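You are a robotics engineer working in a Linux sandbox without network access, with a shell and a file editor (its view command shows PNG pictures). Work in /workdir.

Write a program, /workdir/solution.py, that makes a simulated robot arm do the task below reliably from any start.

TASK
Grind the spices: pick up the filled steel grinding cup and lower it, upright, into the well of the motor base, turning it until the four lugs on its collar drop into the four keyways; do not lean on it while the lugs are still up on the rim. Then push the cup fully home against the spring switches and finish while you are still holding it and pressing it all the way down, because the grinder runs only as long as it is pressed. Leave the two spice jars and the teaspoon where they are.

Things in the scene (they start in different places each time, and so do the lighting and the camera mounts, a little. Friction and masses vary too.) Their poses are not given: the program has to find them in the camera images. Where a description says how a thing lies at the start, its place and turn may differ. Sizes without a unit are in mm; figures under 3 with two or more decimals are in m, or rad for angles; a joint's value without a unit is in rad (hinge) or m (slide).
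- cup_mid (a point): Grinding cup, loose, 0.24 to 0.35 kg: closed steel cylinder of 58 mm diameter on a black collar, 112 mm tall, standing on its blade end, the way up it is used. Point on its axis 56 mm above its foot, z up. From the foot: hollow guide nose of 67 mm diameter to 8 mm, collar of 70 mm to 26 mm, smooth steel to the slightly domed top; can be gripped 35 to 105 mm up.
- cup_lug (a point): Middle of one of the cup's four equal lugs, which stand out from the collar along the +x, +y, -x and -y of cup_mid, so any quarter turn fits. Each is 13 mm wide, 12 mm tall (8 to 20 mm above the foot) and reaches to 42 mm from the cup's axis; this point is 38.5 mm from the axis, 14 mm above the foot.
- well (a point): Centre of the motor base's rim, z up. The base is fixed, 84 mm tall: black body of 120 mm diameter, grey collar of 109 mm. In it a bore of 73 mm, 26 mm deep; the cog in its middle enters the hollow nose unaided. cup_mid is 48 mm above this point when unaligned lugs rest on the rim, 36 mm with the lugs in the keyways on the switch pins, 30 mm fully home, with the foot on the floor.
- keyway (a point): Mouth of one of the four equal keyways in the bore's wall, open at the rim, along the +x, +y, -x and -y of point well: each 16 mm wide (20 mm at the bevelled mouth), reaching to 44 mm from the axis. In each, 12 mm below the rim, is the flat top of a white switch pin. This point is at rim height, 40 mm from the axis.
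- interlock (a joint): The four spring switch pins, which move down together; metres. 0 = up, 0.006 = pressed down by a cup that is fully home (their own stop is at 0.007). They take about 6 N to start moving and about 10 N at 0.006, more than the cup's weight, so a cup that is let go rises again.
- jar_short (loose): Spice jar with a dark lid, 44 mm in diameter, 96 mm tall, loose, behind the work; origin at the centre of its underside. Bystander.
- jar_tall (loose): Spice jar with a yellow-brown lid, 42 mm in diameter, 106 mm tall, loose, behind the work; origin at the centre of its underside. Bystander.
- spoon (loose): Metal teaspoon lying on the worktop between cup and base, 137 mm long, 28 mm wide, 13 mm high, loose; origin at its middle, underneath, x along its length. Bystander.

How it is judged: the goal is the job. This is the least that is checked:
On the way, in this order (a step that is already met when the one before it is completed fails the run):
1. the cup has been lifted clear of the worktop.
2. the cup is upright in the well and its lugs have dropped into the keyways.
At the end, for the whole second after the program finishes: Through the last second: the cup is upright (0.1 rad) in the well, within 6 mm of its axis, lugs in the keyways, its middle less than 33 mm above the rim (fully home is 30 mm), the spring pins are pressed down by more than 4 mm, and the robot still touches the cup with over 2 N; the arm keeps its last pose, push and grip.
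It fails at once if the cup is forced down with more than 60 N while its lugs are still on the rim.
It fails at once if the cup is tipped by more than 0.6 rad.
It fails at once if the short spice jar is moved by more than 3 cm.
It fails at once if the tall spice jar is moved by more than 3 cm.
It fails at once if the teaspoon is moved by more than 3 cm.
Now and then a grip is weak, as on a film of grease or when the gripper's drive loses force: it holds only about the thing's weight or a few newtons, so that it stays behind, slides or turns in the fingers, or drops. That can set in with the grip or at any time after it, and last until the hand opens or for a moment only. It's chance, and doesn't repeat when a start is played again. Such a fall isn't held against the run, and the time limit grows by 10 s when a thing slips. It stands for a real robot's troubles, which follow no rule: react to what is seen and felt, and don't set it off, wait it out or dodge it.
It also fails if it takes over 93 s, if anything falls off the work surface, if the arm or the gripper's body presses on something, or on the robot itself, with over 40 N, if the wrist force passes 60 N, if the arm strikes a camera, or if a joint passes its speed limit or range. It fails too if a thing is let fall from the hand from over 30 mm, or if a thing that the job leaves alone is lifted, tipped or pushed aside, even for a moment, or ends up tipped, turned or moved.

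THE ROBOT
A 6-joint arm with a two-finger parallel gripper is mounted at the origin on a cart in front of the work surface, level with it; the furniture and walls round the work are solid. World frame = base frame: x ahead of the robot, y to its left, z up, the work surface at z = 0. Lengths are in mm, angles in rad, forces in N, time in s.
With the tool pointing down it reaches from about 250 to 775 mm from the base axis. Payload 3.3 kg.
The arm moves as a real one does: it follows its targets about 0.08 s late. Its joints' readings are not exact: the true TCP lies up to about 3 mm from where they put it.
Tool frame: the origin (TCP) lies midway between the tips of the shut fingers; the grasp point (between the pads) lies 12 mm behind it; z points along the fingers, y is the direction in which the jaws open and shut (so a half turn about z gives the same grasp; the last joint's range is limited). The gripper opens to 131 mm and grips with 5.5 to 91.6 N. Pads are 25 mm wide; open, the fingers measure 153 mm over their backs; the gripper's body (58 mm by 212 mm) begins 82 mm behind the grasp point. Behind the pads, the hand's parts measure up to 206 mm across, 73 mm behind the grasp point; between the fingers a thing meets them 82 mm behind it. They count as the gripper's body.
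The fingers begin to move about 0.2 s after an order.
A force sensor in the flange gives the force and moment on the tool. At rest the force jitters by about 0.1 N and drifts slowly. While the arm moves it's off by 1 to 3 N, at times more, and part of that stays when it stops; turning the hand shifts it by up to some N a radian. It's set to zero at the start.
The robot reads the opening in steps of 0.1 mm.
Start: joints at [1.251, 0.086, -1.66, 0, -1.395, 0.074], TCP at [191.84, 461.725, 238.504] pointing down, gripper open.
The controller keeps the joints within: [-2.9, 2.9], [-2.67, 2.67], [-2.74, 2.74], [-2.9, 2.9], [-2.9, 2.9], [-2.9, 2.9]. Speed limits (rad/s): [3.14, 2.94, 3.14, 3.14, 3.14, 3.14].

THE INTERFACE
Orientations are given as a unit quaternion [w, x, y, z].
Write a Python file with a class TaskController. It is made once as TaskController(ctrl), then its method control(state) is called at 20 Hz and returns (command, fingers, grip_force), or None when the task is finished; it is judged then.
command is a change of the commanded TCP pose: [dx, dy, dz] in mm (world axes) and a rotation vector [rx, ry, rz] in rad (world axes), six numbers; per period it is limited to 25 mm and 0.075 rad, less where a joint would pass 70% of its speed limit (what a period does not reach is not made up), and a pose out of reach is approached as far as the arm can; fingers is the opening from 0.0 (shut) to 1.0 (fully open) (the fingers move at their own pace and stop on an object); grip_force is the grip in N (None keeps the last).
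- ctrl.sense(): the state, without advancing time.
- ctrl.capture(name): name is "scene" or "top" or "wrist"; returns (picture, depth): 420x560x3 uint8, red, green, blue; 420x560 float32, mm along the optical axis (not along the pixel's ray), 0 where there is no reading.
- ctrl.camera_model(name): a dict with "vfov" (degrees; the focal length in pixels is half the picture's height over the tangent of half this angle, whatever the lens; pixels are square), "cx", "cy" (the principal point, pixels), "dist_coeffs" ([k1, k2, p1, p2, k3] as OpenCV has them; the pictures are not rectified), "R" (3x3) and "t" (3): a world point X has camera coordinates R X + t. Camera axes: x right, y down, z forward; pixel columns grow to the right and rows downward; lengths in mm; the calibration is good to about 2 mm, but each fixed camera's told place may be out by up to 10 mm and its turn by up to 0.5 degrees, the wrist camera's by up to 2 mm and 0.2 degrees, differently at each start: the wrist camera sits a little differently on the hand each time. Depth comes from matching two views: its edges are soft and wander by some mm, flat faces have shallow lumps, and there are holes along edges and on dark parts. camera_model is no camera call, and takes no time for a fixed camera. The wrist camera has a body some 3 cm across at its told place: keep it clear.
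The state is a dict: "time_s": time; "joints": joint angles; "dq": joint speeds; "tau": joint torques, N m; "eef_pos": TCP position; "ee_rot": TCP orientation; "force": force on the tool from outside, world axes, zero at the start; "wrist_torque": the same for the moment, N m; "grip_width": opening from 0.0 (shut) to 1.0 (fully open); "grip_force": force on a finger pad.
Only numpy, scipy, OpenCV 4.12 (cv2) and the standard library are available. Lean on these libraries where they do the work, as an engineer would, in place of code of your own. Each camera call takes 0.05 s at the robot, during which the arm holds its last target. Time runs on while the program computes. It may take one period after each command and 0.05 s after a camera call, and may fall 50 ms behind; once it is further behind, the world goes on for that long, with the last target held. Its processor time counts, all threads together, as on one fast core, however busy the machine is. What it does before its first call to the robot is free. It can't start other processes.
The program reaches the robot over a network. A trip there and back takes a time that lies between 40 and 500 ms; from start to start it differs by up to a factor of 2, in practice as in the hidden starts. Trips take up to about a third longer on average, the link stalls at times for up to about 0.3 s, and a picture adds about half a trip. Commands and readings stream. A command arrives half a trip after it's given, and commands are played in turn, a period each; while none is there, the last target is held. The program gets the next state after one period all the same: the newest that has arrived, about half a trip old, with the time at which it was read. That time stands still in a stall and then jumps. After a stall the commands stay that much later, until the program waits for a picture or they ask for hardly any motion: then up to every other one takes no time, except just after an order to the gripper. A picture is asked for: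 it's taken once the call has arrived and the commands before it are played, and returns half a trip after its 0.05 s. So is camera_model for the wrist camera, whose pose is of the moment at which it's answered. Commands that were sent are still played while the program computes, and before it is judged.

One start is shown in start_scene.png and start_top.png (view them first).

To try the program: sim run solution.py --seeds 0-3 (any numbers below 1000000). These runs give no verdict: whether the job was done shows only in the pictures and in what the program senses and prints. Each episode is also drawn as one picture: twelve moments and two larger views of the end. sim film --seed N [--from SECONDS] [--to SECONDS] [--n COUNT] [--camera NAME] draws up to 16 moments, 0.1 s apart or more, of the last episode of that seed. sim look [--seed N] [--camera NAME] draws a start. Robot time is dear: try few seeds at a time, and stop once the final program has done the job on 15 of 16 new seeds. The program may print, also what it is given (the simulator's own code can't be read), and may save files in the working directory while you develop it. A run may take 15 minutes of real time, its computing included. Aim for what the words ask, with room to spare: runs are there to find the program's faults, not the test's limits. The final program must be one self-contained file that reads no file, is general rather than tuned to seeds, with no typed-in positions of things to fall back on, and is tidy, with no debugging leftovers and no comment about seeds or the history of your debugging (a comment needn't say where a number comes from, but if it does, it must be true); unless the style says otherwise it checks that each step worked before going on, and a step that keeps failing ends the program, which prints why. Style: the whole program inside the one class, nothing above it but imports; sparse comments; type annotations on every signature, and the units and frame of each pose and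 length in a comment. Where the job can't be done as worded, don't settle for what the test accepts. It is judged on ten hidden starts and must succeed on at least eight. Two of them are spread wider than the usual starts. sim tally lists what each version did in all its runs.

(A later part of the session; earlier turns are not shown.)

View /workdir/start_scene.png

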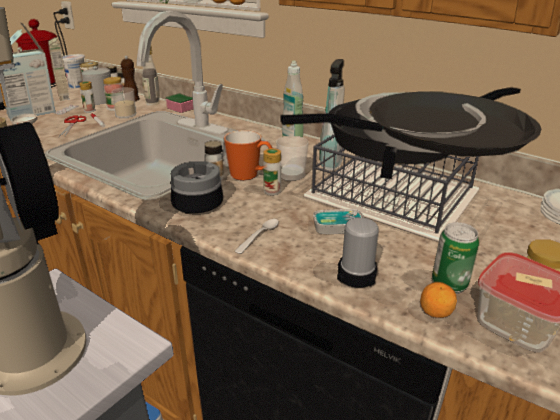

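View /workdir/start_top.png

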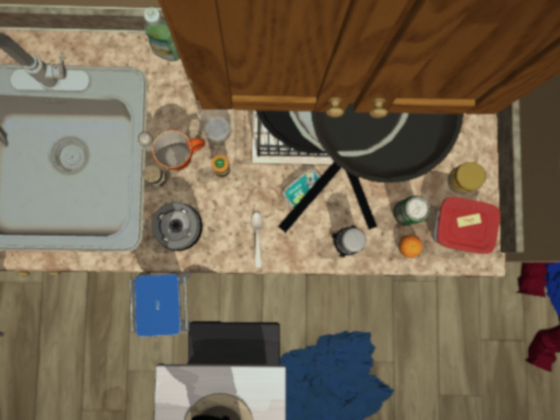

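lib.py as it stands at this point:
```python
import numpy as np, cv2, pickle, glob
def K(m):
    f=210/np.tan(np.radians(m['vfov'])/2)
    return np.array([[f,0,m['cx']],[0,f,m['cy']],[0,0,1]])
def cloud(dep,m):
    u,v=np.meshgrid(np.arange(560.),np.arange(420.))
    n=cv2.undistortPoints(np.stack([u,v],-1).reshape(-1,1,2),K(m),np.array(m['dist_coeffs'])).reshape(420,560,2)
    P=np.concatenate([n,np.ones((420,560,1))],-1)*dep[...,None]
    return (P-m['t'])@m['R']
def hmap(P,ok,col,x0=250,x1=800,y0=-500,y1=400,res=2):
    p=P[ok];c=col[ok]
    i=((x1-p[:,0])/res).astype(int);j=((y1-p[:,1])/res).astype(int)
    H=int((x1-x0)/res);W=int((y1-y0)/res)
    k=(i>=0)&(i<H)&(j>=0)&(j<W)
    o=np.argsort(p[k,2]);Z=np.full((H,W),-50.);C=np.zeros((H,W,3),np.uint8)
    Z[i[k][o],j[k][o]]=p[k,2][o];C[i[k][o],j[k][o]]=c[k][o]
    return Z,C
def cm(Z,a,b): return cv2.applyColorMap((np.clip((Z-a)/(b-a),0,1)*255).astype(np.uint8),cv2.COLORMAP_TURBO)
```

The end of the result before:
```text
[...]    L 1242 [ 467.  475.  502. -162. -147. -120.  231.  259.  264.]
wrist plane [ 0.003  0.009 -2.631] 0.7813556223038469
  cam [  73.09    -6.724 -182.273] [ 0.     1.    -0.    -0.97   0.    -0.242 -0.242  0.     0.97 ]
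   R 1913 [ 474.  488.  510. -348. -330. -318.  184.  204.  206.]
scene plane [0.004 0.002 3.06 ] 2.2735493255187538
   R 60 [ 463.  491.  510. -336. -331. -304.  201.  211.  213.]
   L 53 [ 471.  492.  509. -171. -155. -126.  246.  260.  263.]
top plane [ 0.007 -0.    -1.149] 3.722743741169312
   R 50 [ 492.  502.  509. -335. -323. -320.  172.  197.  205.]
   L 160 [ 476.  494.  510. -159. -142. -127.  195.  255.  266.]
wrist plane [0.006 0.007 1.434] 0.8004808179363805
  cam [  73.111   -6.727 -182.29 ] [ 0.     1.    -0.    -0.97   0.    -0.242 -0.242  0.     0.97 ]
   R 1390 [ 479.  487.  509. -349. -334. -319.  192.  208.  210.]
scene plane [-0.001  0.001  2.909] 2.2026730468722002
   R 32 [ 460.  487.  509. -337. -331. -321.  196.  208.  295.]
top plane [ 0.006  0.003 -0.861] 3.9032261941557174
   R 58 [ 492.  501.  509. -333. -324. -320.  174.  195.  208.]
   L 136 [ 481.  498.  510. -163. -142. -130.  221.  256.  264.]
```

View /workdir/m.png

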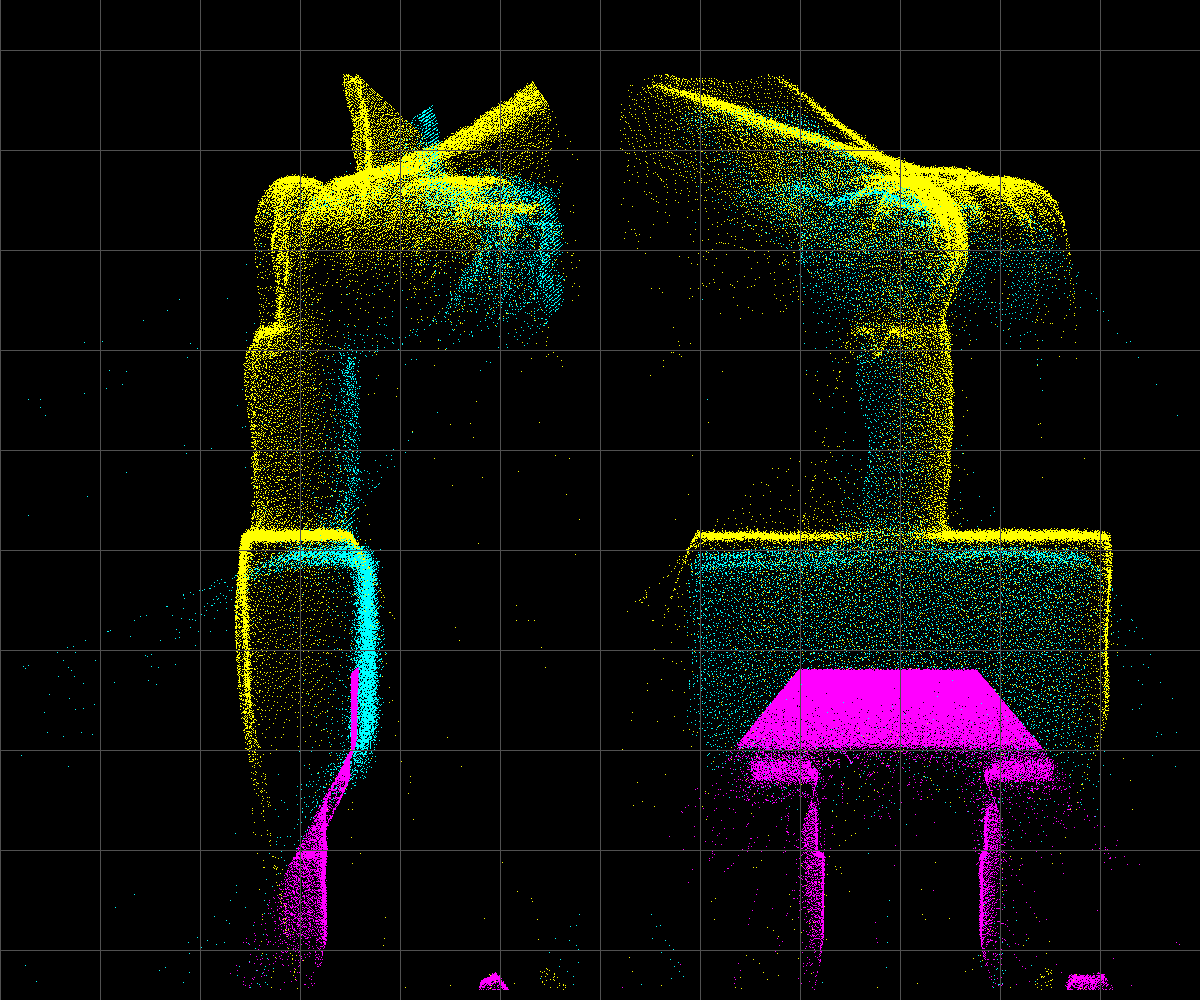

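```bash
cd /workdir; cat > v2.py <<'E'
from lib import *
A=[c for c in pickle.load(open('data/p1_1416.pkl','rb'))[1] if c[0]=='wrist']
B=[c for c in pickle.load(open('data/p1_1415.pkl','rb'))[1] if c[0]=='wrist']
t=[]
for c,(u,v) in ((A[5],(380,190)),(B[0],(250,200)),(A[4],(382,160)),(A[1],(355,180)),(B[5],(135,180)),(A[2],(305,180))):
    t.append(cv2.resize(np.clip(c[1][0][v-75:v+75,u-75:u+75,::-1]*1.5,0,255).astype(np.uint8),None,fx=3.6,fy=3.6,interpolation=cv2.INTER_CUBIC))
pr=[]
for c,(u,v),h in ((A[5],(380,190),84),(B[0],(250,200),84),(B[5],(115,160),112)):
    P=cloud(c[1][1],c[2]);ok=c[1][1]>0;c0=np.median(P[v-9:v+9,u-9:u+9].reshape(-1,3),0)[:2];P=P[ok]
    for _ in range(4):
        k=(np.linalg.norm(P[:,:2]-c0,axis=1)<68)&(abs(P[:,2]-h+3)<6);pts=P[k,:2];c0=np.array(cv2.fitEllipse(cv2.convexHull(pts.astype(np.float32)))[0])
    print(c0)
    r=np.linalg.norm(P[:,:2]-c0,axis=1);k=(r<100)&(P[:,2]<120)&(P[:,2]>-12)
    I=np.zeros((540,540,3),np.uint8);I[::40]=70;I[:,::40]=70;I[(480-4*P[k,2]).astype(int),(4*r[k]).astype(int)]=255;pr.append(I)
cv2.imwrite('m.png',np.vstack([np.hstack(t[:3]),np.hstack(t[3:]),np.hstack(pr)]))
E
python3 v2.py
```

View /workdir/m.png

```text
[ 472.23382568 -349.49252319]
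[435.17098999 142.27758789]
[ 478.65393066 -120.54502106]
```

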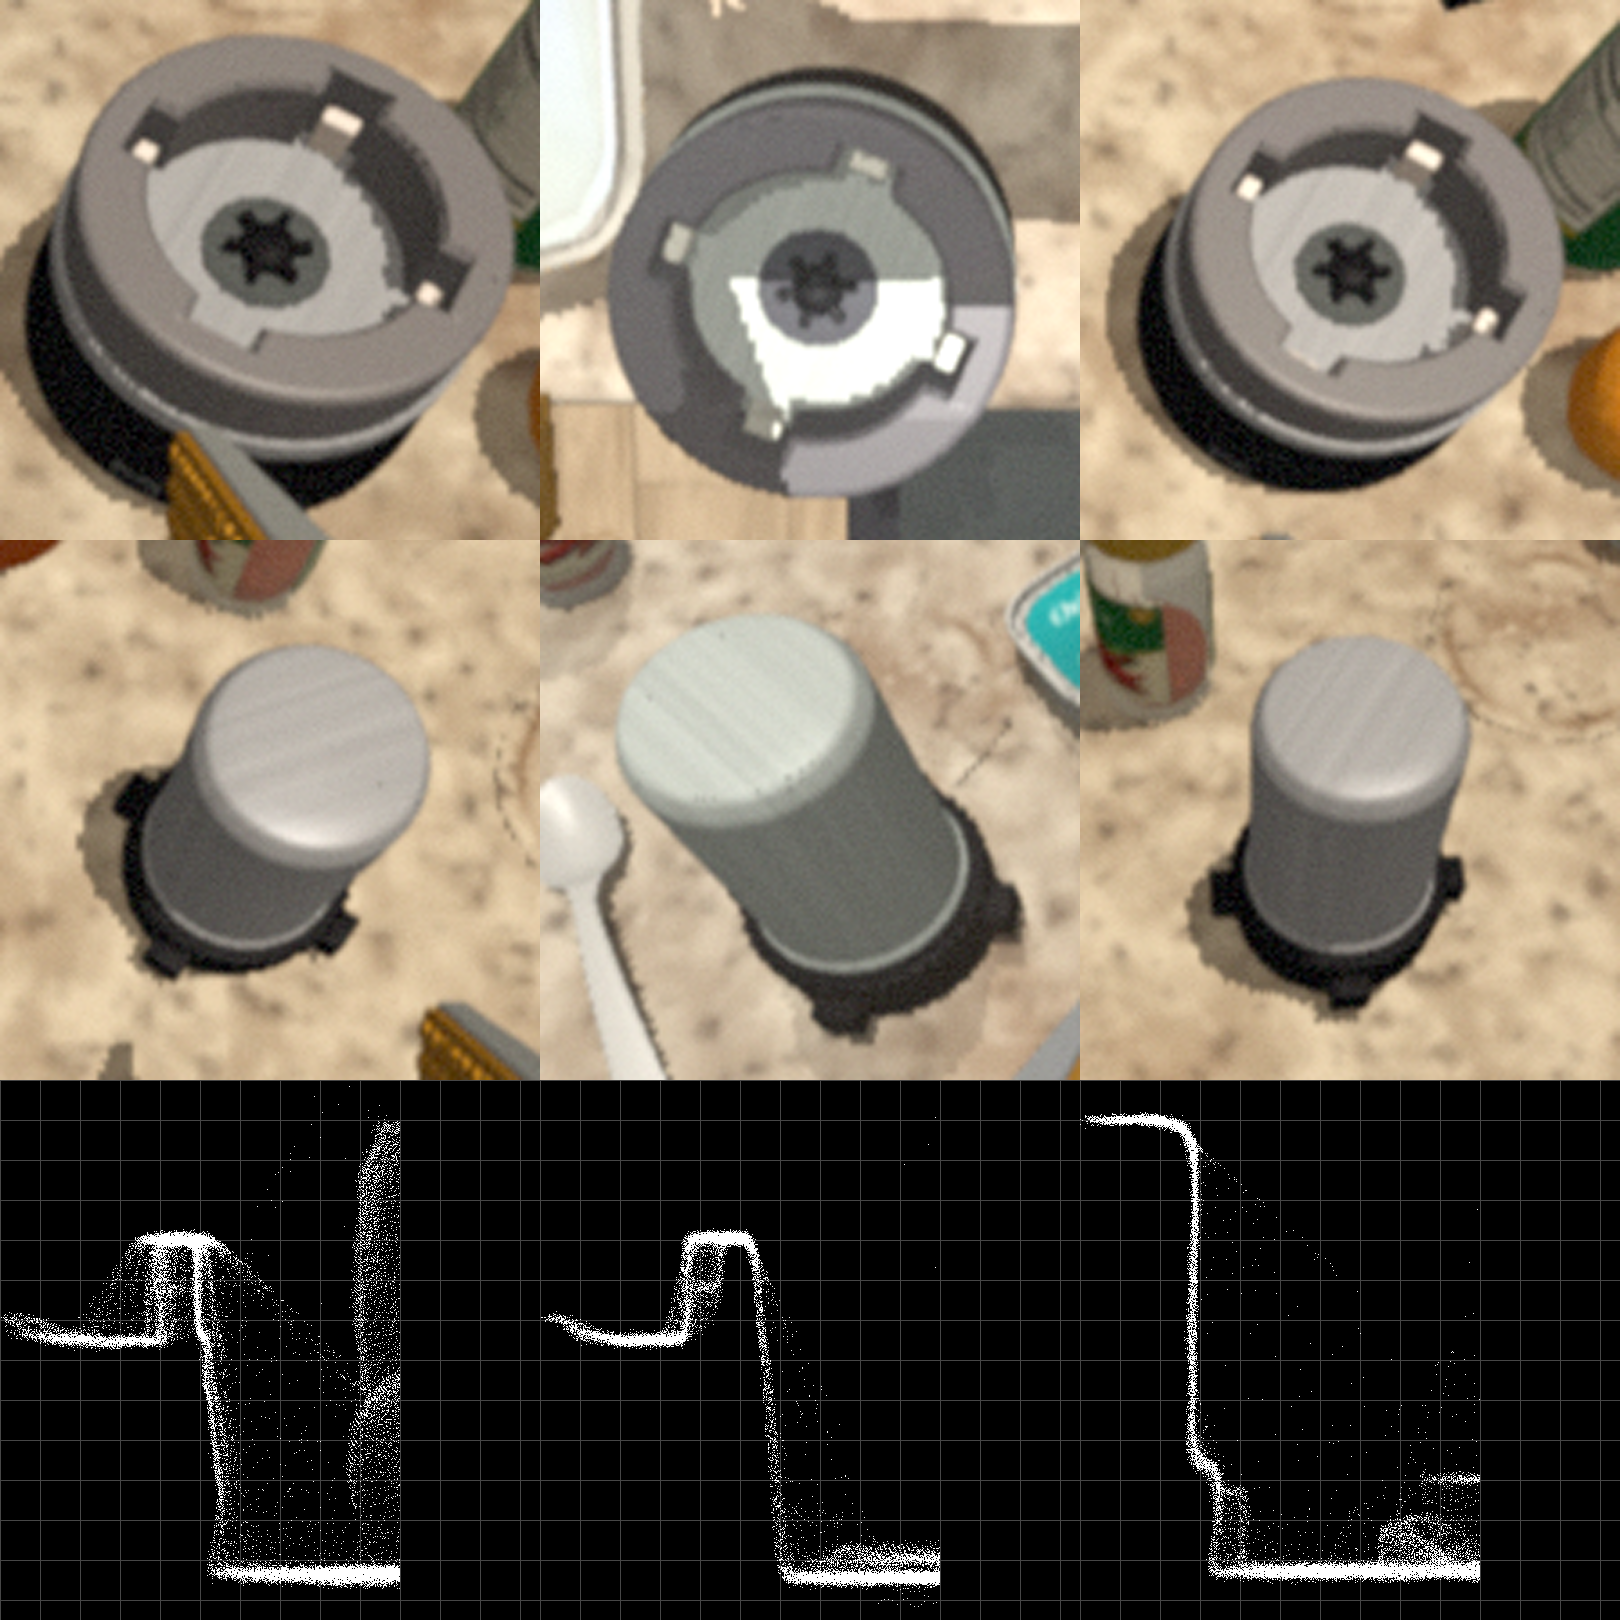

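```bash
cd /workdir; python3 -c "
from lib import *
np.set_printoptions(precision=2,suppress=True)
log,caps=pickle.load(open('data/p1_1415.pkl','rb'))
for i,s in enumerate(log[:125]):
  if i<18 or i>62: print(i,s['time_s'],s['eef_pos'],s['force'],s['wrist_torque'])
"
```

```text
0 0.0 [191.73 461.53 238.08] [0. 0. 0.] [ 0.   -0.   -0.01]
1 1.4417 [191.73 461.53 238.09] [-0.04  0.18  0.08] [ 0.    0.01 -0.01]
2 1.4917 [191.72 461.53 238.07] [-0.04  0.14 -0.12] [ 0.01 -0.   -0.01]
3 1.5417 [191.74 461.52 238.07] [-0.05 -0.02  0.2 ] [ 0.   -0.   -0.01]
4 1.5917 [191.74 461.52 238.08] [0.01 0.07 0.02] [ 0.  0. -0.]
5 1.6417 [191.74 461.53 238.08] [ 0.05  0.14 -0.03] [-0.  0. -0.]
6 1.6833 [191.72 461.53 238.07] [-0.39  0.03 -0.08] [-0.01  0.02  0.01]
7 1.7417 [191.73 461.52 238.07] [-0.04  0.02  0.04] [0.01 0.01 0.  ]
8 1.7917 [191.73 461.51 238.05] [ 0.16 -0.01 -0.36] [-0.   -0.02  0.01]
9 1.8417 [191.75 461.52 238.06] [-0.01  0.06  0.09] [-0.    0.   -0.01]
10 1.8917 [191.74 461.51 238.07] [0.18 0.08 0.19] [ 0.   -0.01 -0.  ]
11 1.9417 [191.72 461.52 238.07] [-0.04 -0.09  0.17] [0.   0.01 0.  ]
12 1.9917 [191.74 461.51 238.06] [0.08 0.06 0.05] [ 0.    0.01 -0.01]
13 2.0333 [191.89 461.45 238.06] [-0.12  0.19 -0.23] [0.02 0.06 0.01]
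14 2.075 [192.8  461.09 238.23] [-0.01 -0.26 -0.58] [0.04 0.05 0.01]
15 2.1333 [195.   460.   238.98] [0.44 0.83 0.35] [0.07 0.04 0.  ]
16 2.1833 [197.56 457.68 239.29] [-0.45  1.05 -0.09] [0.06 0.05 0.02]
17 2.2333 [200.96 453.89 239.25] [ 0.65 -0.4   0.49] [0.05 0.04 0.  ]
63 4.5333 [410.1  217.43 229.85] [1.02 2.16 0.37] [ 0.05  0.02 -0.05]
64 4.5833 [413.03 206.68 226.87] [0.75 0.95 1.32] [ 0.03  0.02 -0.06]
65 4.625 [415.7  197.29 224.31] [1.62 2.47 0.19] [ 0.03 -0.   -0.05]
66 4.6667 [418.47 187.65 221.69] [ 1.46  2.31 -0.72] [ 0.02 -0.   -0.05]
67 4.7417 [423.45 170.07 216.8 ] [ 0.52  1.49 -1.04] [ 0.   -0.   -0.06]
68 4.7917 [426.68 158.61 213.55] [0.62 1.38 0.36] [-0.01 -0.01 -0.05]
69 4.8417 [429.76 147.64 210.46] [ 0.44  1.65 -1.  ] [-0.03 -0.01 -0.06]
70 4.8917 [432.63 137.5  207.89] [ 2.09  1.06 -0.82] [-0.04 -0.   -0.05]
71 4.9417 [435.21 128.53 205.87] [ 1.19  0.65 -0.59] [-0.07 -0.01 -0.06]
72 6.3333 [440.13 110.12 200.42] [1.55 1.94 0.54] [ 0.01  0.01 -0.07]
73 6.375 [440.14 110.12 200.44] [1.56 2.16 0.71] [-0.01  0.02 -0.06]
74 6.425 [440.14 110.14 200.45] [1.7  2.1  0.34] [ 0.    0.01 -0.06]
75 6.475 [440.15 110.13 200.45] [1.67 2.12 0.14] [ 0.01  0.01 -0.06]
76 6.5 [440.14 110.12 200.44] [1.31 2.26 0.46] [ 0.    0.01 -0.07]
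77 6.575 [440.15 110.13 200.45] [1.54 2.02 0.49] [ 0.01  0.02 -0.07]
78 6.625 [440.14 110.13 200.44] [1.65 2.19 0.35] [ 0.01 -0.   -0.06]
79 6.6667 [440.15 110.13 200.44] [1.66 2.28 0.15] [ 0.    0.01 -0.07]
80 6.7167 [440.14 110.13 200.44] [1.34 1.99 0.21] [ 0.    0.02 -0.06]
81 6.7833 [440.14 110.13 200.44] [1.54 2.1  0.41] [ 0.01  0.01 -0.07]
82 6.8333 [440.17 110.15 200.41] [1.66 1.7  0.86] [-0.02  0.03 -0.07]
83 6.875 [440.3  110.38 199.79] [1.64 2.18 0.68] [ 0.01 -0.   -0.04]
84 6.925 [440.43 110.81 198.18] [1.54 2.37 0.26] [ 0.03 -0.01 -0.06]
85 6.975 [440.94 110.92 196.25] [2.15 1.01 0.05] [ 0.03 -0.04 -0.04]
86 7.025 [441.29 110.76 194.23] [3.46 0.63 0.5 ] [ 0.02 -0.02 -0.05]
87 7.075 [441.19 110.59 192.13] [1.96 1.12 0.34] [ 0.03  0.05 -0.04]
88 7.1333 [440.85 110.45 189.61] [1.37 1.94 0.47] [ 0.01  0.11 -0.04]
89 7.175 [440.61 110.35 187.73] [1.   1.77 1.44] [ 0.01  0.17 -0.05]
90 7.225 [440.32 110.27 185.34] [1.04 2.49 0.77] [ 0.03  0.23 -0.05]
91 7.2833 [440.02 110.13 182.42] [0.83 2.   0.1 ] [ 0.03  0.31 -0.05]
92 7.325 [439.75 110.03 180.23] [0.6  1.24 0.03] [ 0.01  0.36 -0.04]
93 7.3833 [439.39 109.88 177.21] [1.03 0.48 0.57] [ 0.02  0.43 -0.05]
94 7.4167 [439.16 109.8  175.53] [-0.    1.21  0.54] [ 0.02  0.48 -0.05]
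95 7.475 [438.74 109.68 172.78] [0.18 1.41 0.99] [ 0.03  0.55 -0.05]
96 8.8667 [440.05 110.29 170.38] [ 0.34  1.67 -0.34] [ 0.02  0.6  -0.04]
97 8.9167 [440.07 110.27 170.4 ] [ 0.15  1.66 -0.62] [ 0.02  0.61 -0.06]
98 8.9667 [440.09 110.23 170.41] [ 0.25  1.71 -0.22] [ 0.03  0.6  -0.05]
99 9.0167 [440.1  110.2  170.41] [ 0.68  1.63 -0.46] [ 0.02  0.6  -0.05]
100 9.0667 [440.09 110.19 170.39] [ 0.46  1.39 -0.6 ] [ 0.03  0.6  -0.05]
101 9.1167 [440.1  110.18 170.41] [ 0.42  1.68 -0.36] [ 0.03  0.61 -0.03]
102 9.1667 [440.1  110.19 170.4 ] [ 0.51  2.08 -0.51] [ 0.02  0.62 -0.04]
103 9.2083 [440.11 110.18 170.41] [ 0.65  1.54 -0.32] [ 0.02  0.61 -0.05]
104 9.2583 [440.09 110.19 170.4 ] [ 0.56  1.83 -0.48] [ 0.03  0.6  -0.05]
105 9.3083 [440.09 110.17 170.4 ] [ 0.26  1.62 -0.35] [ 0.02  0.62 -0.05]
106 9.3583 [440.1  110.16 170.4 ] [ 0.28  1.82 -0.68] [ 0.03  0.62 -0.04]
107 9.4167 [440.41 109.82 170.66] [ 0.2   2.09 -0.51] [ 0.04  0.63 -0.01]
108 9.45 [440.85 109.43 171.06] [-0.04  1.55 -0.42] [-0.01  0.63 -0.06]
109 9.5167 [442.45 109.55 172.6 ] [ 0.35  0.35 -0.68] [-0.03  0.65 -0.06]
110 9.5583 [443.97 110.43 174.05] [ 0.07  1.18 -0.61] [ 0.    0.64 -0.06]
111 9.6 [445.5  111.68 175.43] [0.78 1.78 0.9 ] [ 0.05  0.57 -0.03]
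112 9.6417 [446.28 112.57 176.08] [0.44 1.72 0.15] [ 0.05  0.59 -0.04]
113 9.7167 [446.7  113.89 176.04] [1.13 1.11 0.21] [ 0.08  0.65 -0.05]
114 9.7667 [446.91 114.95 175.76] [0.56 1.81 0.31] [ 0.11  0.67 -0.05]
115 9.8167 [447.01 116.01 175.18] [-0.1   1.82  0.32] [ 0.15  0.63 -0.03]
116 9.8583 [446.62 116.56 173.95] [0.49 1.9  0.22] [ 0.2   0.65 -0.05]
117 9.9083 [446.03 117.07 172.3 ] [ 0.65  1.61 -1.46] [ 0.2   0.7  -0.05]
118 9.9667 [446.05 118.22 171.31] [ 0.75  1.59 -0.5 ] [ 0.25  0.71 -0.06]
119 10.0083 [446.5  119.34 171.14] [ 0.27  2.74 -0.71] [ 0.28  0.68 -0.06]
120 10.0667 [447.32 121.05 171.11] [ 0.32  3.15 -0.59] [ 0.33  0.66 -0.06]
121 10.1083 [447.89 122.22 171.04] [0.95 1.86 0.13] [ 0.37  0.66 -0.04]
122 10.15 [448.42 123.38 170.93] [ 1.94  2.25 -1.1 ] [ 0.4   0.65 -0.06]
123 10.2167 [449.21 125.05 170.67] [ 2.16  2.78 -1.34] [ 0.43  0.65 -0.06]
124 10.2583 [449.67 126.03 170.48] [ 1.44  3.09 -0.47] [ 0.46  0.63 -0.06]
```

```bash
cd /workdir; cat > solution.py <<'E'
from __future__ import annotations

import itertools
from collections import deque
from collections.abc import Generator
from types import SimpleNamespace
from typing import Any

import cv2
import numpy as np
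from scipy import ndimage
from scipy.interpolate import BSpline
from scipy.optimize import least_squares, minimize
from scipy.spatial import cKDTree
from scipy.spatial.transform import Rotation


class TaskController:
    """Seats the grinding cup in the motor base and holds it pressed home.

    Lengths are in mm, angles in rad, forces in N, all in the world frame unless a comment says otherwise.
    A pose is [x, y, z, heading, lean]: the grasp point, the hand's turn about world z, and how far the hand
    leans back from pointing down, about its jaw axis. Leaning lets it work under things that overhang.
    The hand frame is the tool frame moved to the grasp point.
    """

    class Stop(Exception):
        """The job cannot go on."""

    class Slip(Exception):
        """The cup is no longer held as it was gripped."""

    PERIOD = 0.05  # s
    TRIES = 4
    UP = np.array([0.0, 0.0, 1.0])

    # Cup, mm from its axis or above its foot.
    CUP_RADIUS, CUP_HEIGHT, CUP_EDGE = 29.0, 112.0, 6.0
    NOSE_RADIUS, COLLAR_RADIUS, COLLAR_TOP = 33.5, 35.0, 26.0
    LUG_REACH, LUG_WIDTH, LUG_BOTTOM, LUG_TOP = 42.0, 13.0, 8.0, 20.0
    # Motor base, mm from its axis, above the worktop (height) or below its rim (depths).
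    BASE_RADIUS, RIM_RADIUS, BORE_RADIUS, BASE_HEIGHT = 60.0, 54.5, 36.5, 84.0
    KEY_REACH, KEY_MOUTH, PIN_DEPTH, WELL_DEPTH = 44.0, 20.0, 12.0, 26.0
    # Arm links and their sideways offsets, mm, fitted to joint and TCP readings.
    SHOULDER, UPPER_ARM, FOREARM, WRIST_TO_TCP, SHOULDER_SIDE, WRIST_SIDE = 278.99, 391.76, 472.2, 348.3, 13.48, 50.44
    # Gripper, mm in the tool frame: grasp point behind the TCP, full and working opening.
    PAD_SETBACK, FULL_OPENING, OPENING = 12.0, 131.0, 96.0

    VOXEL, ROOM = 5.0, 30.0  # mm: cell of the obstacle map, clearance aimed for
    LIFT, APPROACH = 25.0, 65.0  # mm: first lift along world z, run-in along tool z
    GRIP, TOUCH, PRESS, BUMP = 50.0, 4.0, 20.0, 12.0  # N

    def __init__(self, ctrl: Any) -> None:
        self.ctrl = ctrl
        self.rng = np.random.default_rng(0)
        self.rays: dict[str, np.ndarray] = {}
        self.forces: deque[np.ndarray] = deque(maxlen=3)
        self.fingers = self.OPENING / self.FULL_OPENING
        self.grip_height: float | None = None  # mm of the grasp point above the foot of a held cup
        self.steps = self._job()

    def control(self, state: dict[str, Any]) -> tuple[np.ndarray, float, float] | None:
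        self.state = state
        self.forces.append(np.asarray(state["force"], float))
        try:
            return next(self.steps), self.fingers, self.GRIP
        except StopIteration:
            return None
        except self.Stop as reason:
            print(f"Stopped: {reason}.")
            return None

    # ---- Vision ----

    def _capture(self, name: str) -> SimpleNamespace:
        """A picture with a world point (mm) for each pixel; `solid` marks those clear of depth edges."""
        rgb, depth = self.ctrl.capture(name)
        self.state = self.ctrl.sense()
        model = self.wrist_model if name == "wrist" else self.ctrl.camera_model(name)
        rot, shift = np.asarray(model["R"]), np.asarray(model["t"])
        eye = -rot.T @ shift
        tcp, tool = self._sensed()
        if name == "wrist":
            rot, eye = rot @ tool.T, tcp + tool @ eye
        rows, cols = depth.shape
        focal = rows / 2 / np.tan(np.radians(model["vfov"]) / 2)
        matrix = np.array([[focal, 0, model["cx"]], [0, focal, model["cy"]], [0, 0, 1]])
        lens = np.asarray(model["dist_coeffs"], float)
        if name not in self.rays:
            pixels = np.dstack(np.meshgrid(np.arange(cols), np.arange(rows))).astype(float)
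            flat = cv2.undistortPoints(pixels.reshape(-1, 1, 2), matrix, lens).reshape(rows, cols, 2)
            self.rays[name] = np.dstack([flat, np.ones((rows, cols))])
        rays = self.rays[name] @ rot
        points = eye + rays * depth[..., None]
        seen = depth > 0
        if name == "wrist":
            local = (points - tcp) @ tool  # mm, tool frame
            own = seen & (np.abs(local[..., 0]) < 45) & (local[..., 2] < -78)
            own |= seen & (np.abs(local[..., 0]) < 20) & (np.abs(local[..., 1]) > 27) & (local[..., 2] < 6)
            seen &= cv2.dilate(own.astype(np.uint8), np.ones((9, 9))) == 0
        spread = cv2.dilate(depth, None) - cv2.erode(np.where(depth > 0, depth, np.float32(1e6)), None)
        return SimpleNamespace(rgb=rgb, points=points, seen=seen, solid=seen & (spread < 3 + 0.02 * depth),
                               rays=rays, eye=eye, rot=rot, matrix=matrix, lens=lens)

    def _level(self, view: SimpleNamespace) -> SimpleNamespace:
        """Takes a fixed camera's height error out, so that the worktop lies at world z = 0."""
        points = view.points[view.solid][::7]
        points = points[(np.abs(points[:, 2]) < 30) & self._in_reach(points)]
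        for _ in range(5):
            design = np.c_[points[:, :2], np.ones(len(points))]
            plane = np.linalg.lstsq(design, points[:, 2], rcond=None)[0]
            error = points[:, 2] - design @ plane
            points = points[np.abs(error) < 2 * error.std()]
        view.points[..., 2] -= view.points[..., :2] @ plane[:2] + plane[2]
        return view

    @staticmethod
    def _in_reach(points: np.ndarray) -> np.ndarray:
        """Which world points (mm) lie ahead of the robot and within its reach."""
        radius = np.hypot(points[..., 0], points[..., 1])
        return (radius > 280) & (radius < 840) & (points[..., 0] > 0)

    def _spot(self, views: list[SimpleNamespace], kind: str) -> list[np.ndarray]:
        """Places (world xy, mm) whose heights look like the standing "cup" or the "base", best first."""
        cell, corner, shape = 3.0, np.array([0.0, -840.0]), (281, 561)  # mm, world
        # Rings round the axis, mm: inner and outer radius, lowest and highest world z.
        rings = {"cup": [(0, 20, 100, 126), (20, 27, 85, 126), (44, 54, -25, 60)],
                 "base": [(0, 27, 45, 76), (41, 51, 70, 95), (72, 82, -25, 50)]}[kind]
        scores = []
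        for view in views:
            z = view.points[..., 2]
            keep = view.solid & (z > -25) & (z < 160) & self._in_reach(view.points)
            points, colour = view.points[keep], view.rgb[keep].astype(float)
            index = tuple(((points[:, :2] - corner) / cell).astype(int).T)
            height = np.full(shape, -np.inf)
            np.maximum.at(height, index, points[:, 2])
            score = np.ones(shape)
            for inner, outer, low, high in rings:
                score *= self._share((height > low) & (height < high), height > -np.inf, inner / cell, outer / cell)
            raised, grey = np.zeros(shape), np.zeros(shape)
            np.add.at(raised, index, points[:, 2] > 55)
            np.add.at(grey, index, (points[:, 2] > 55) & (np.ptp(colour, axis=1) < 0.25 * colour.max(axis=1) + 8))
            scores.append(score * self._share(grey, raised, 0, 40 / cell) ** 2)
        nearby = [ndimage.maximum_filter(score, 17) for score in scores]
        total = np.max([score + 0.5 * (sum(nearby) - near) for score, near in zip(scores, nearby)], axis=0)
        places = []
        while total.max() > 0.12 and len(places) < 3:
            row, col = np.unravel_index(total.argmax(), shape)
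            places.append(corner + cell * (np.array([row, col]) + 0.5))
            self._dbg('spot', kind, places[-1], total.max())
            cv2.circle(total, (int(col), int(row)), 20, 0, -1)
        return places

    @staticmethod
    def _share(part: np.ndarray, whole: np.ndarray, inner: float, outer: float) -> np.ndarray:
        """The share of `part` in `whole` over a ring round each cell; radii in cells."""
        span = np.arange(-int(outer), int(outer) + 1)
        radius = np.hypot(span[:, None], span)
        ring = ((radius >= inner) & (radius <= outer)).astype(np.float32)
        part, whole = (cv2.filter2D(grid.astype(np.float32), -1, ring / ring.sum()) for grid in (part, whole))
        return part / np.maximum(whole, 0.3)

    def _fit_cup(self, view: SimpleNamespace, near: np.ndarray) -> SimpleNamespace | None:
        """The cup near a place (world xy, mm): centres of its `top` and `foot` (world, mm), `axis` and `tip` (rad)."""
        points = view.points[view.solid]
        apart = np.linalg.norm(points[:, :2] - near, axis=1)
        core = points[(apart < 22) & (points[:, 2] > 90) & (points[:, 2] < self._cup_ceiling())]
        if len(core) < 80:
            return None
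        level = np.percentile(core[:, 2], 70)
        points = points[(apart < 48) & (points[:, 2] > level - 72) & (points[:, 2] < level + 15)]
        points = points[::max(1, len(points) // 2000)]

        def axis_of(fit: np.ndarray) -> np.ndarray:
            return np.r_[fit[3:], 1] / np.linalg.norm(np.r_[fit[3:], 1])

        def gaps(fit: np.ndarray) -> np.ndarray:
            """Distances (mm) to a round-edged cylinder; fit = top centre (world, mm) and two slopes."""
            offset, axis = points - fit[:3], axis_of(fit)
            along = offset @ axis
            across = np.linalg.norm(offset - along[:, None] * axis, axis=1)
            out = np.c_[across - self.CUP_RADIUS, along] + self.CUP_EDGE
            return np.linalg.norm(np.maximum(out, 0), axis=1) + np.minimum(out.max(axis=1), 0) - self.CUP_EDGE

        start = np.r_[np.median(points[points[:, 2] > level - 8, :2], axis=0), level, 0, 0]
        fit = least_squares(gaps, start, loss="cauchy", x_scale=[1, 1, 1, 0.02, 0.02], max_nfev=40)
        axis = axis_of(fit.x)
        self._dbg('cupfit', fit.x, np.mean(np.abs(fit.fun) < 1.5), len(points))
        if np.mean(np.abs(fit.fun) < 1.5) < 0.7:
            return None
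        return SimpleNamespace(top=fit.x[:3], foot=fit.x[:3] - self.CUP_HEIGHT * axis, axis=axis,
                               tip=np.arccos(axis[2]))

    def _cup_ceiling(self) -> float:
        """World z (mm) above which nothing can be the cup's top."""
        foot = 0.0 if self.grip_height is None else self.pose[2] - self.grip_height
        return foot + self.CUP_HEIGHT + 25

    def _lug_angle(self, view: SimpleNamespace, cup: SimpleNamespace) -> float | None:
        """The lugs' turn about world z (rad, any quarter turn), from the black outline round the collar."""
        def crossing(rays: np.ndarray, height: float) -> np.ndarray:
            """Where rays pass a height above the foot (mm), as x + iy from the cup's axis (world axes, mm)."""
            offset = view.eye - (cup.foot + height * cup.axis)
            hit = offset[:2] - rays[:, :2] * offset[2] / rays[:, 2:]
            return hit[:, 0] + 1j * hit[:, 1]

        rays, light = view.rays.reshape(-1, 3), view.rgb[..., 0].ravel().astype(float)
        close = np.abs(crossing(rays, self.LUG_BOTTOM)) < self.LUG_REACH + 14
        rays, light = rays[close], light[close]
        steel = np.any([np.abs(crossing(rays, height)) < self.CUP_RADIUS + 2
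                        for height in np.linspace(self.COLLAR_TOP, self.CUP_HEIGHT, 9)], axis=0)
        collar = np.abs(crossing(rays, 0)) < self.NOSE_RADIUS + 1
        for height in np.linspace(self.LUG_BOTTOM, self.COLLAR_TOP, 3):
            collar |= np.abs(crossing(rays, height)) < self.COLLAR_RADIUS + 1
        free = ~collar & ~steel
        if min(np.sum(collar & ~steel), np.sum(free)) < 50:
            return None
        black, ground = np.percentile(light[collar & ~steel], 35), np.percentile(light[free], 35)
        dark = np.clip(2.5 - 6 * (light[free] - black) / max(ground - black, 1), -1, 1)
        angles = np.radians(np.arange(0, 90, 0.5))
        cover = np.zeros((len(angles), len(dark)))
        for height in np.linspace(self.LUG_BOTTOM, self.LUG_TOP, 3):
            hit = crossing(rays[free], height) * np.exp(-1j * angles)[:, None]
            u, v = np.abs(hit.real), np.abs(hit.imag)
            inside = np.minimum(self.LUG_REACH - np.maximum(u, v), self.LUG_WIDTH / 2 - np.minimum(u, v))
            cover = np.maximum(cover, np.clip(0.5 + inside / 3, 0, 1))
        best = np.argmax(cover @ dark)
        match = cover[best] @ dark / max(cover[best].sum(), 1)
        self._dbg('lug', np.degrees(angles[best]), match, black, ground)
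        return angles[best] if match > -0.2 and black < 0.6 * ground else None

    def _see_cup(self, view: SimpleNamespace, near: np.ndarray) -> SimpleNamespace | None:
        """The cup standing on the worktop near a place (world xy, mm), with its lugs' `angle`."""
        for place in self._spot([view], "cup"):
            cup = self._fit_cup(view, place) if np.linalg.norm(place - near) < 60 else None
            if cup is not None:
                cup.angle = self._lug_angle(view, cup)
                if cup.angle is not None:
                    return cup
        return None

    def _see_well(self, view: SimpleNamespace, near: np.ndarray) -> SimpleNamespace | None:
        """The well near a place (world xy, mm): rim `centre` (world, mm) and keyway `angle` about world z."""
        places = [place for place in self._spot([view], "base") if np.linalg.norm(place - near) < 60]
        if not places:
            return None
        points = view.points[view.solid]
        apart = np.linalg.norm(points[:, :2] - places[0], axis=1)
        on_rim = (apart > 42) & (apart < 51) & (np.abs(points[:, 2] - self.BASE_HEIGHT) < 10)
        origin = np.r_[places[0], np.median(points[on_rim, 2])]

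        cell, half = 0.5, 70.0  # mm: the picture is redrawn in the rim's plane, world axes round the origin
        span = np.arange(-half, half, cell)
        plane = origin + np.dstack([*np.meshgrid(span, span, indexing="ij"), np.zeros((len(span),) * 2)])
        to_camera = view.rot @ np.c_[[0, cell, 0], [cell, 0, 0], plane[0, 0] - view.eye]
        maps = cv2.initUndistortRectifyMap(view.matrix, view.lens, np.linalg.inv(to_camera), np.eye(3),
                                           plane.shape[:2], cv2.CV_32FC1)
        shade = cv2.remap(np.log(view.rgb.mean(axis=2, dtype=np.float32) + 10), *maps, cv2.INTER_CUBIC)
        slopes = [ndimage.gaussian_filter(shade, 1.6, order=order) for order in ((1, 0), (0, 1))]
        sunk = np.where(view.seen, np.clip((origin[2] - view.points[..., 2]) / 6, 0, 1), 0.5)
        sunk = cv2.remap(sunk.astype(np.float32), *maps, cv2.INTER_LINEAR)

        def sample(image: np.ndarray, at: np.ndarray) -> np.ndarray:
            """The redrawn image at x + iy from the origin (world axes, mm)."""
            return ndimage.map_coordinates(image, [(at.real + half) / cell, (at.imag + half) / cell], order=1)

        quarters = 1j ** np.arange(4)
        notch = np.outer(quarters, np.add.outer(np.linspace(39, 42, 4), 1j * np.linspace(-9, 9, 13))).ravel()
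        angles = np.radians(np.arange(90.0))
        depth = sample(sunk, np.outer(np.exp(1j * angles), notch)).mean(axis=1)

        # A quarter of the rim's outline as x + iy (well frame, mm), and its normals.
        bore, rim = np.exp(1j * np.linspace(0.33, np.pi / 2 - 0.33, 30)), np.exp(1j * np.linspace(0, np.pi / 2, 30))
        side = np.linspace(self.BORE_RADIUS, self.KEY_REACH - 1, 8) + 0.5j * (self.KEY_MOUTH - 1)
        back = self.KEY_REACH + 1j * np.linspace(-7, 7, 14)
        outline = np.outer(quarters, np.r_[self.BORE_RADIUS * bore, self.RIM_RADIUS * rim, side, side.conj(), back])
        normals = np.outer(quarters, np.r_[bore, rim, np.full(2 * len(side), 1j), np.ones(len(back))])

        def misfit(fit: np.ndarray) -> np.ndarray:
            """Minus the edge strength along the outline; fit = shift (world xy, mm) and turn (rad)."""
            x, y, angle = (fit[..., k, None, None] for k in range(3))
            at, normal = x + 1j * y + outline * np.exp(1j * angle), normals * np.exp(1j * angle)
            across = sample(slopes[0], at) * normal.real + sample(slopes[1], at) * normal.imag
            return -np.tanh(np.abs(across) / 0.08).mean(axis=(-2, -1))

        shifts = np.arange(-5.0, 6.0)
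        trials = np.array(list(itertools.product(shifts, shifts, angles[depth.argmax()] + np.linspace(-0.1, 0.1, 7))))
        start = trials[misfit(trials).argmin()]
        simplex = start + np.vstack([np.zeros(3), np.diag([0.5, 0.5, 0.015])])
        fit = minimize(misfit, start, method="Nelder-Mead", options={"initial_simplex": simplex, "xatol": 0.01})
        self._dbg('well', origin + np.r_[fit.x[:2], 0], fit.x[:2], np.degrees(fit.x[2]), depth.argmax(), np.ptp(depth), fit.fun)
        if np.ptp(depth) < 0.2 or fit.fun > -0.2:
            return None
        return SimpleNamespace(centre=origin + np.r_[fit.x[:2], 0], angle=fit.x[2])

    def _dbg(self, *a): pass

    def _sensed(self) -> tuple[np.ndarray, np.ndarray]:
        """The TCP as last read (world, mm) and the rotation from tool to world."""
        return (np.asarray(self.state["eef_pos"], float),
                Rotation.from_quat(np.roll(self.state["ee_rot"], -1)).as_matrix())

    def _job(self):
        yield
E
cat > off.py <<'E'
from lib import *
import time
from solution import TaskController as T
from scipy.spatial.transform import Rotation as Ro
np.set_printoptions(precision=3,suppress=True,linewidth=170)
class Fake:
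    def capture(s,n): return s.c
    def camera_model(s,n): return s.m
    def sense(s): return s.st
T._dbg=lambda s,*a:print('   ',*a)
fk=Fake();c=T(fk)
def view(n,cap,m,st):
    fk.c,fk.m,fk.st=cap,m,st
    if n=='wrist':
        R=Ro.from_quat(np.roll(st['ee_rot'],-1)).as_matrix()
        c.wrist_model={**m,'R':m['R']@R,'t':m['t']+m['R']@st['eef_pos']}
        return c._capture(n)
    return c._level(c._capture(n))
if __name__=='__main__':
  for f in sorted(glob.glob('data/p0_*')):
    d=pickle.load(open(f,'rb'));print(f);t=time.time()
    v=[view(n,*d[n],d['st']) for n in('top','scene')]
    c._spot(v,'cup');c._spot(v,'base');print(time.time()-t)
  for f in ('1416','1415'):
    log,caps=pickle.load(open(f'data/p1_{f}.pkl','rb'));print(f)
    v=[view(*k) for k in caps[:2]]
    for k in v:c._spot([k],'cup');c._spot([k],'base');print()
    cu=c._spot(v,'cup')[0];b=c._spot(v,'base')[0]
    for k in caps:
        if k[0]=='wrist':
            t=time.time();w=view(*k);t1=time.time();c._see_cup(w,cu);t2=time.time();c._see_well(w,b);print(t1-t,t2-t1,time.time()-t2)
E
python3 off.py
```

```text
data/p0_0_993.pkl
    spot cup [ 457.5 -313.5] 1.4947368502616882
    spot cup [ 535.5 -451.5] 1.2414855145648915
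    spot cup [ 406.5 -280.5] 0.44902651694196294
    spot base [451.5  91.5] 1.2029021787749699
    spot base [502.5  58.5] 0.21735756439360998
0.4090850353240967
data/p0_1_995.pkl
    spot cup [565.5  31.5] 1.4472307335410335
    spot cup [ 541.5 -460.5] 1.1872000098228455
    spot cup [ 586.5 -502.5] 0.16865471817523453
    spot base [ 424.5 -274.5] 1.4635190862710434
    spot base [ 475.5 -241.5] 0.2897170678174912
    spot base [ 478.5 -301.5] 0.24737322878447615
0.3407473564147949
data/p0_2_994.pkl
    spot cup [ 514.5 -268.5] 1.4901960790157318
    spot cup [ 532.5 -475.5] 1.2865875226777348
    spot cup [ 547.5 -217.5] 0.42136398594575536
    spot base [439.5  73.5] 1.308144524428748
    spot base [412.5 127.5] 0.24113821894965415
    spot base [757.5  22.5] 0.21442279097882838
0.3251969814300537
data/p0_3_992.pkl
    spot cup [481.5  58.5] 1.3319984110788
    spot cup [ 535.5 -460.5] 1.2981250800312178
    spot cup [ 568.5 -511.5] 0.27079326093297595
    spot base [ 445.5 -280.5] 1.4645390212535858
    spot base [745.5  22.5] 0.17214986626252093
    spot base [ 484.5 -232.5] 0.13760443224655988
0.32355713844299316
1416
    spot cup [ 529.5 -451.5] 0.9481644630432129
    spot cup [526.5  43.5] 0.8835807182885418
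    spot base [ 478.5 -346.5] 0.7986936662925456

    spot cup [532.5  40.5] 0.8644068241119385
    spot cup [ 550.5 -454.5] 0.6605256466130776
    spot base [ 484.5 -352.5] 1.0
    spot base [754.5  25.5] 0.14414746727428351

    spot cup [526.5  43.5] 1.315784130344511
    spot cup [ 529.5 -451.5] 1.2784272863497517
    spot cup [ 583.5 -478.5] 0.2820225086565286
    spot base [ 484.5 -352.5] 1.3993468331462728
    spot base [ 433.5 -319.5] 0.18620792347518667
    spot base [754.5  25.5] 0.14430323669130532
    spot cup [517.5  28.5] 1.0
    cupfit [522.663  39.966 108.705   0.007  -0.002] 0.9427897375405485 3391
    lug 53.5 0.6441345735208651 22.0 100.0
0.031216859817504883 0.17450881004333496 0.09171223640441895
    spot cup [523.5  40.5] 1.0
    cupfit [525.553  39.81  108.723  -0.001  -0.007] 0.9449592811008144 3561
    lug 54.0 0.6173384793165775 20.0 133.0
0.008649110794067383 0.1444711685180664 0.09027981758117676
    spot cup [523.5  40.5] 1.0
    spot cup [688.5  88.5] 0.15707168759478246
    cupfit [525.53   38.157 109.802  -0.002  -0.002] 0.9447415329768271 3366
    lug 54.0 0.5439739592964118 14.0 128.0
    spot base [ 478.5 -355.5] 0.9731343388557434
    spot base [736.5   1.5] 0.1398142196423689
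    spot base [ 517.5 -421.5] 0.12559767663060714
    well [ 474.27  -352.24    79.964] [-4.23  3.26] 56.75002500292962 67 0.16686222 -0.3150885026736032
0.007086038589477539 0.1372547149658203 0.13982605934143066
    spot cup [523.5  40.5] 1.0
    cupfit [525.026  39.617 108.912  -0.     -0.01 ] 0.9409203980099502 3216
    lug 53.5 0.5475739957698382 23.0 138.0
0.007814407348632812 0.14050054550170898 0.0925912857055664
    spot cup [529.5  43.5] 1.0
    spot cup [ 544.5 -457.5] 0.7643186976754812
    cupfit [529.26   41.106 112.456   0.01   -0.013] 0.9160349854227405 3430
    lug 55.0 0.3445419597789886 13.0 142.0
    spot base [ 478.5 -349.5] 0.9967426657676697
    well [ 478.366 -349.957   81.505] [-0.134 -0.457] 57.27531730220312 57 0.6988103 -0.5799302209741671
0.00932168960571289 0.13863158226013184 0.1434476375579834
    spot cup [ 541.5 -457.5] 0.7154871876434754
    spot base [ 475.5 -352.5] 0.9932432174682617
    well [ 476.15  -351.417   79.979] [0.65  1.083] 57.46608568420617 56 0.6360846 -0.5690246453152114
0.008125543594360352 0.09221243858337402 0.13787555694580078
    spot cup [529.5  37.5] 1.0
    spot cup [607.5 184.5] 0.4717559134700978
    spot cup [ 544.5 -463.5] 0.4214285629180017
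    cupfit [529.512  40.563 114.826   0.001  -0.002] 0.8790964047088768 3143
    lug 52.50000000000001 0.4591278791105743 11.0 133.0
    spot base [ 487.5 -346.5] 0.8973371520102117
    well [ 478.765 -351.254   84.318] [-8.735 -4.754] 55.42428455174041 47 0.13895264 -0.5026137367910924
0.006936311721801758 0.12438082695007324 0.1342148780822754
1415
    spot cup [ 538.5 -457.5] 0.9750789403915405
    spot cup [ 487.5 -112.5] 0.9413115425188039
    spot base [445.5 151.5] 0.9477351903915405

    spot cup [ 481.5 -115.5] 0.9444445371627808
    spot cup [ 544.5 -457.5] 0.6251196510879282
    spot base [445.5 148.5] 0.7581294779610029
    spot base [748.5  34.5] 0.1653842133247766

    spot cup [ 481.5 -115.5] 1.4151003084221827
    spot cup [ 538.5 -457.5] 1.2876387659355046
    spot cup [ 583.5 -499.5] 0.2739908994319628
    spot base [445.5 151.5] 1.326799929372042
    spot base [748.5  34.5] 0.16549133717468884
    spot base [400.5 109.5] 0.1296792621365846
    spot cup [ 469.5 -130.5] 1.0
    cupfit [ 473.946 -122.795  107.843    0.004   -0.004] 0.923394495412844 2180
    lug 84.0 0.6036758073923484 39.0 153.0
    spot base [436.5 142.5] 0.9642857313156128
    well [434.51  142.209  80.409] [-1.99  -0.291] 68.4912685775086 67 0.8384402 -0.5308725684603376
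0.0064334869384765625 0.13993120193481445 0.13448071479797363
    spot cup [ 472.5 -118.5] 0.9285714626312256
    cupfit [ 474.114 -124.368  107.07    -0.015   -0.013] 0.9262899262899262 2035
    lug 84.5 0.3624279821573706 27.0 109.0
    spot base [439.5 139.5] 0.966183602809906
    well [436.421 140.151  80.967] [-3.079  0.651] 67.33322099077837 68 0.5116602 -0.4593259530001845
0.00751185417175293 0.1376969814300537 0.12855052947998047
    spot cup [ 472.5 -133.5] 1.0
    spot cup [691.5 154.5] 0.12713887369569948
    cupfit [ 473.577 -126.025  108.806    0.007   -0.002] 0.9229747675962815 3765
    lug 82.5 0.5753734330552981 34.0 133.0
    spot base [442.5 133.5] 0.864032892720715
    spot base [811.5 -34.5] 0.16320053321742845
    well [434.703 139.54   81.634] [-7.797  6.04 ] 67.40303338422756 55 0.20591414 -0.3282063412259368
0.007950067520141602 0.12886619567871094 0.13501358032226562
    spot cup [ 472.5 -121.5] 1.0
    cupfit [ 475.891 -123.952  107.541    0.001   -0.006] 0.9425940969401571 3693
    lug 82.5 0.7627356925537221 46.0 141.0
    spot base [439.5 139.5] 0.9967320561408997
    well [437.647 140.994  80.989] [-1.853  1.494] 65.7054226255934 67 0.7711451 -0.6502574783997379
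0.007853507995605469 0.13895845413208008 0.14128947257995605
    spot cup [ 478.5 -121.5] 1.0
    spot cup [ 544.5 -463.5] 0.8104370685616402
    cupfit [ 481.75  -119.789  110.335    0.008    0.   ] 0.9251222493887531 3272
    lug 83.0 0.6612031920693809 41.0 136.0
0.007408857345581055 0.1315007209777832 0.09384703636169434
    spot cup [ 475.5 -121.5] 1.0
    spot cup [ 544.5 -463.5] 0.7886373413528602
    cupfit [ 479.039 -120.556  109.69    -0.005   -0.014] 0.9607993850883936 2602
    lug 84.0 0.7086898333570514 31.0 126.0
0.007302522659301758 0.1393566131591797 0.09540081024169922
    spot cup [ 481.5 -121.5] 1.0
    spot cup [ 544.5 -463.5] 0.5422345196593303
    spot cup [643.5 172.5] 0.5409017893595838
    cupfit [ 482.962 -120.226  113.943    0.004   -0.002] 0.9224727641246516 3947
    lug 84.5 0.5717782641237025 33.0 127.0
0.007334470748901367 0.13305258750915527 0.08963489532470703
```

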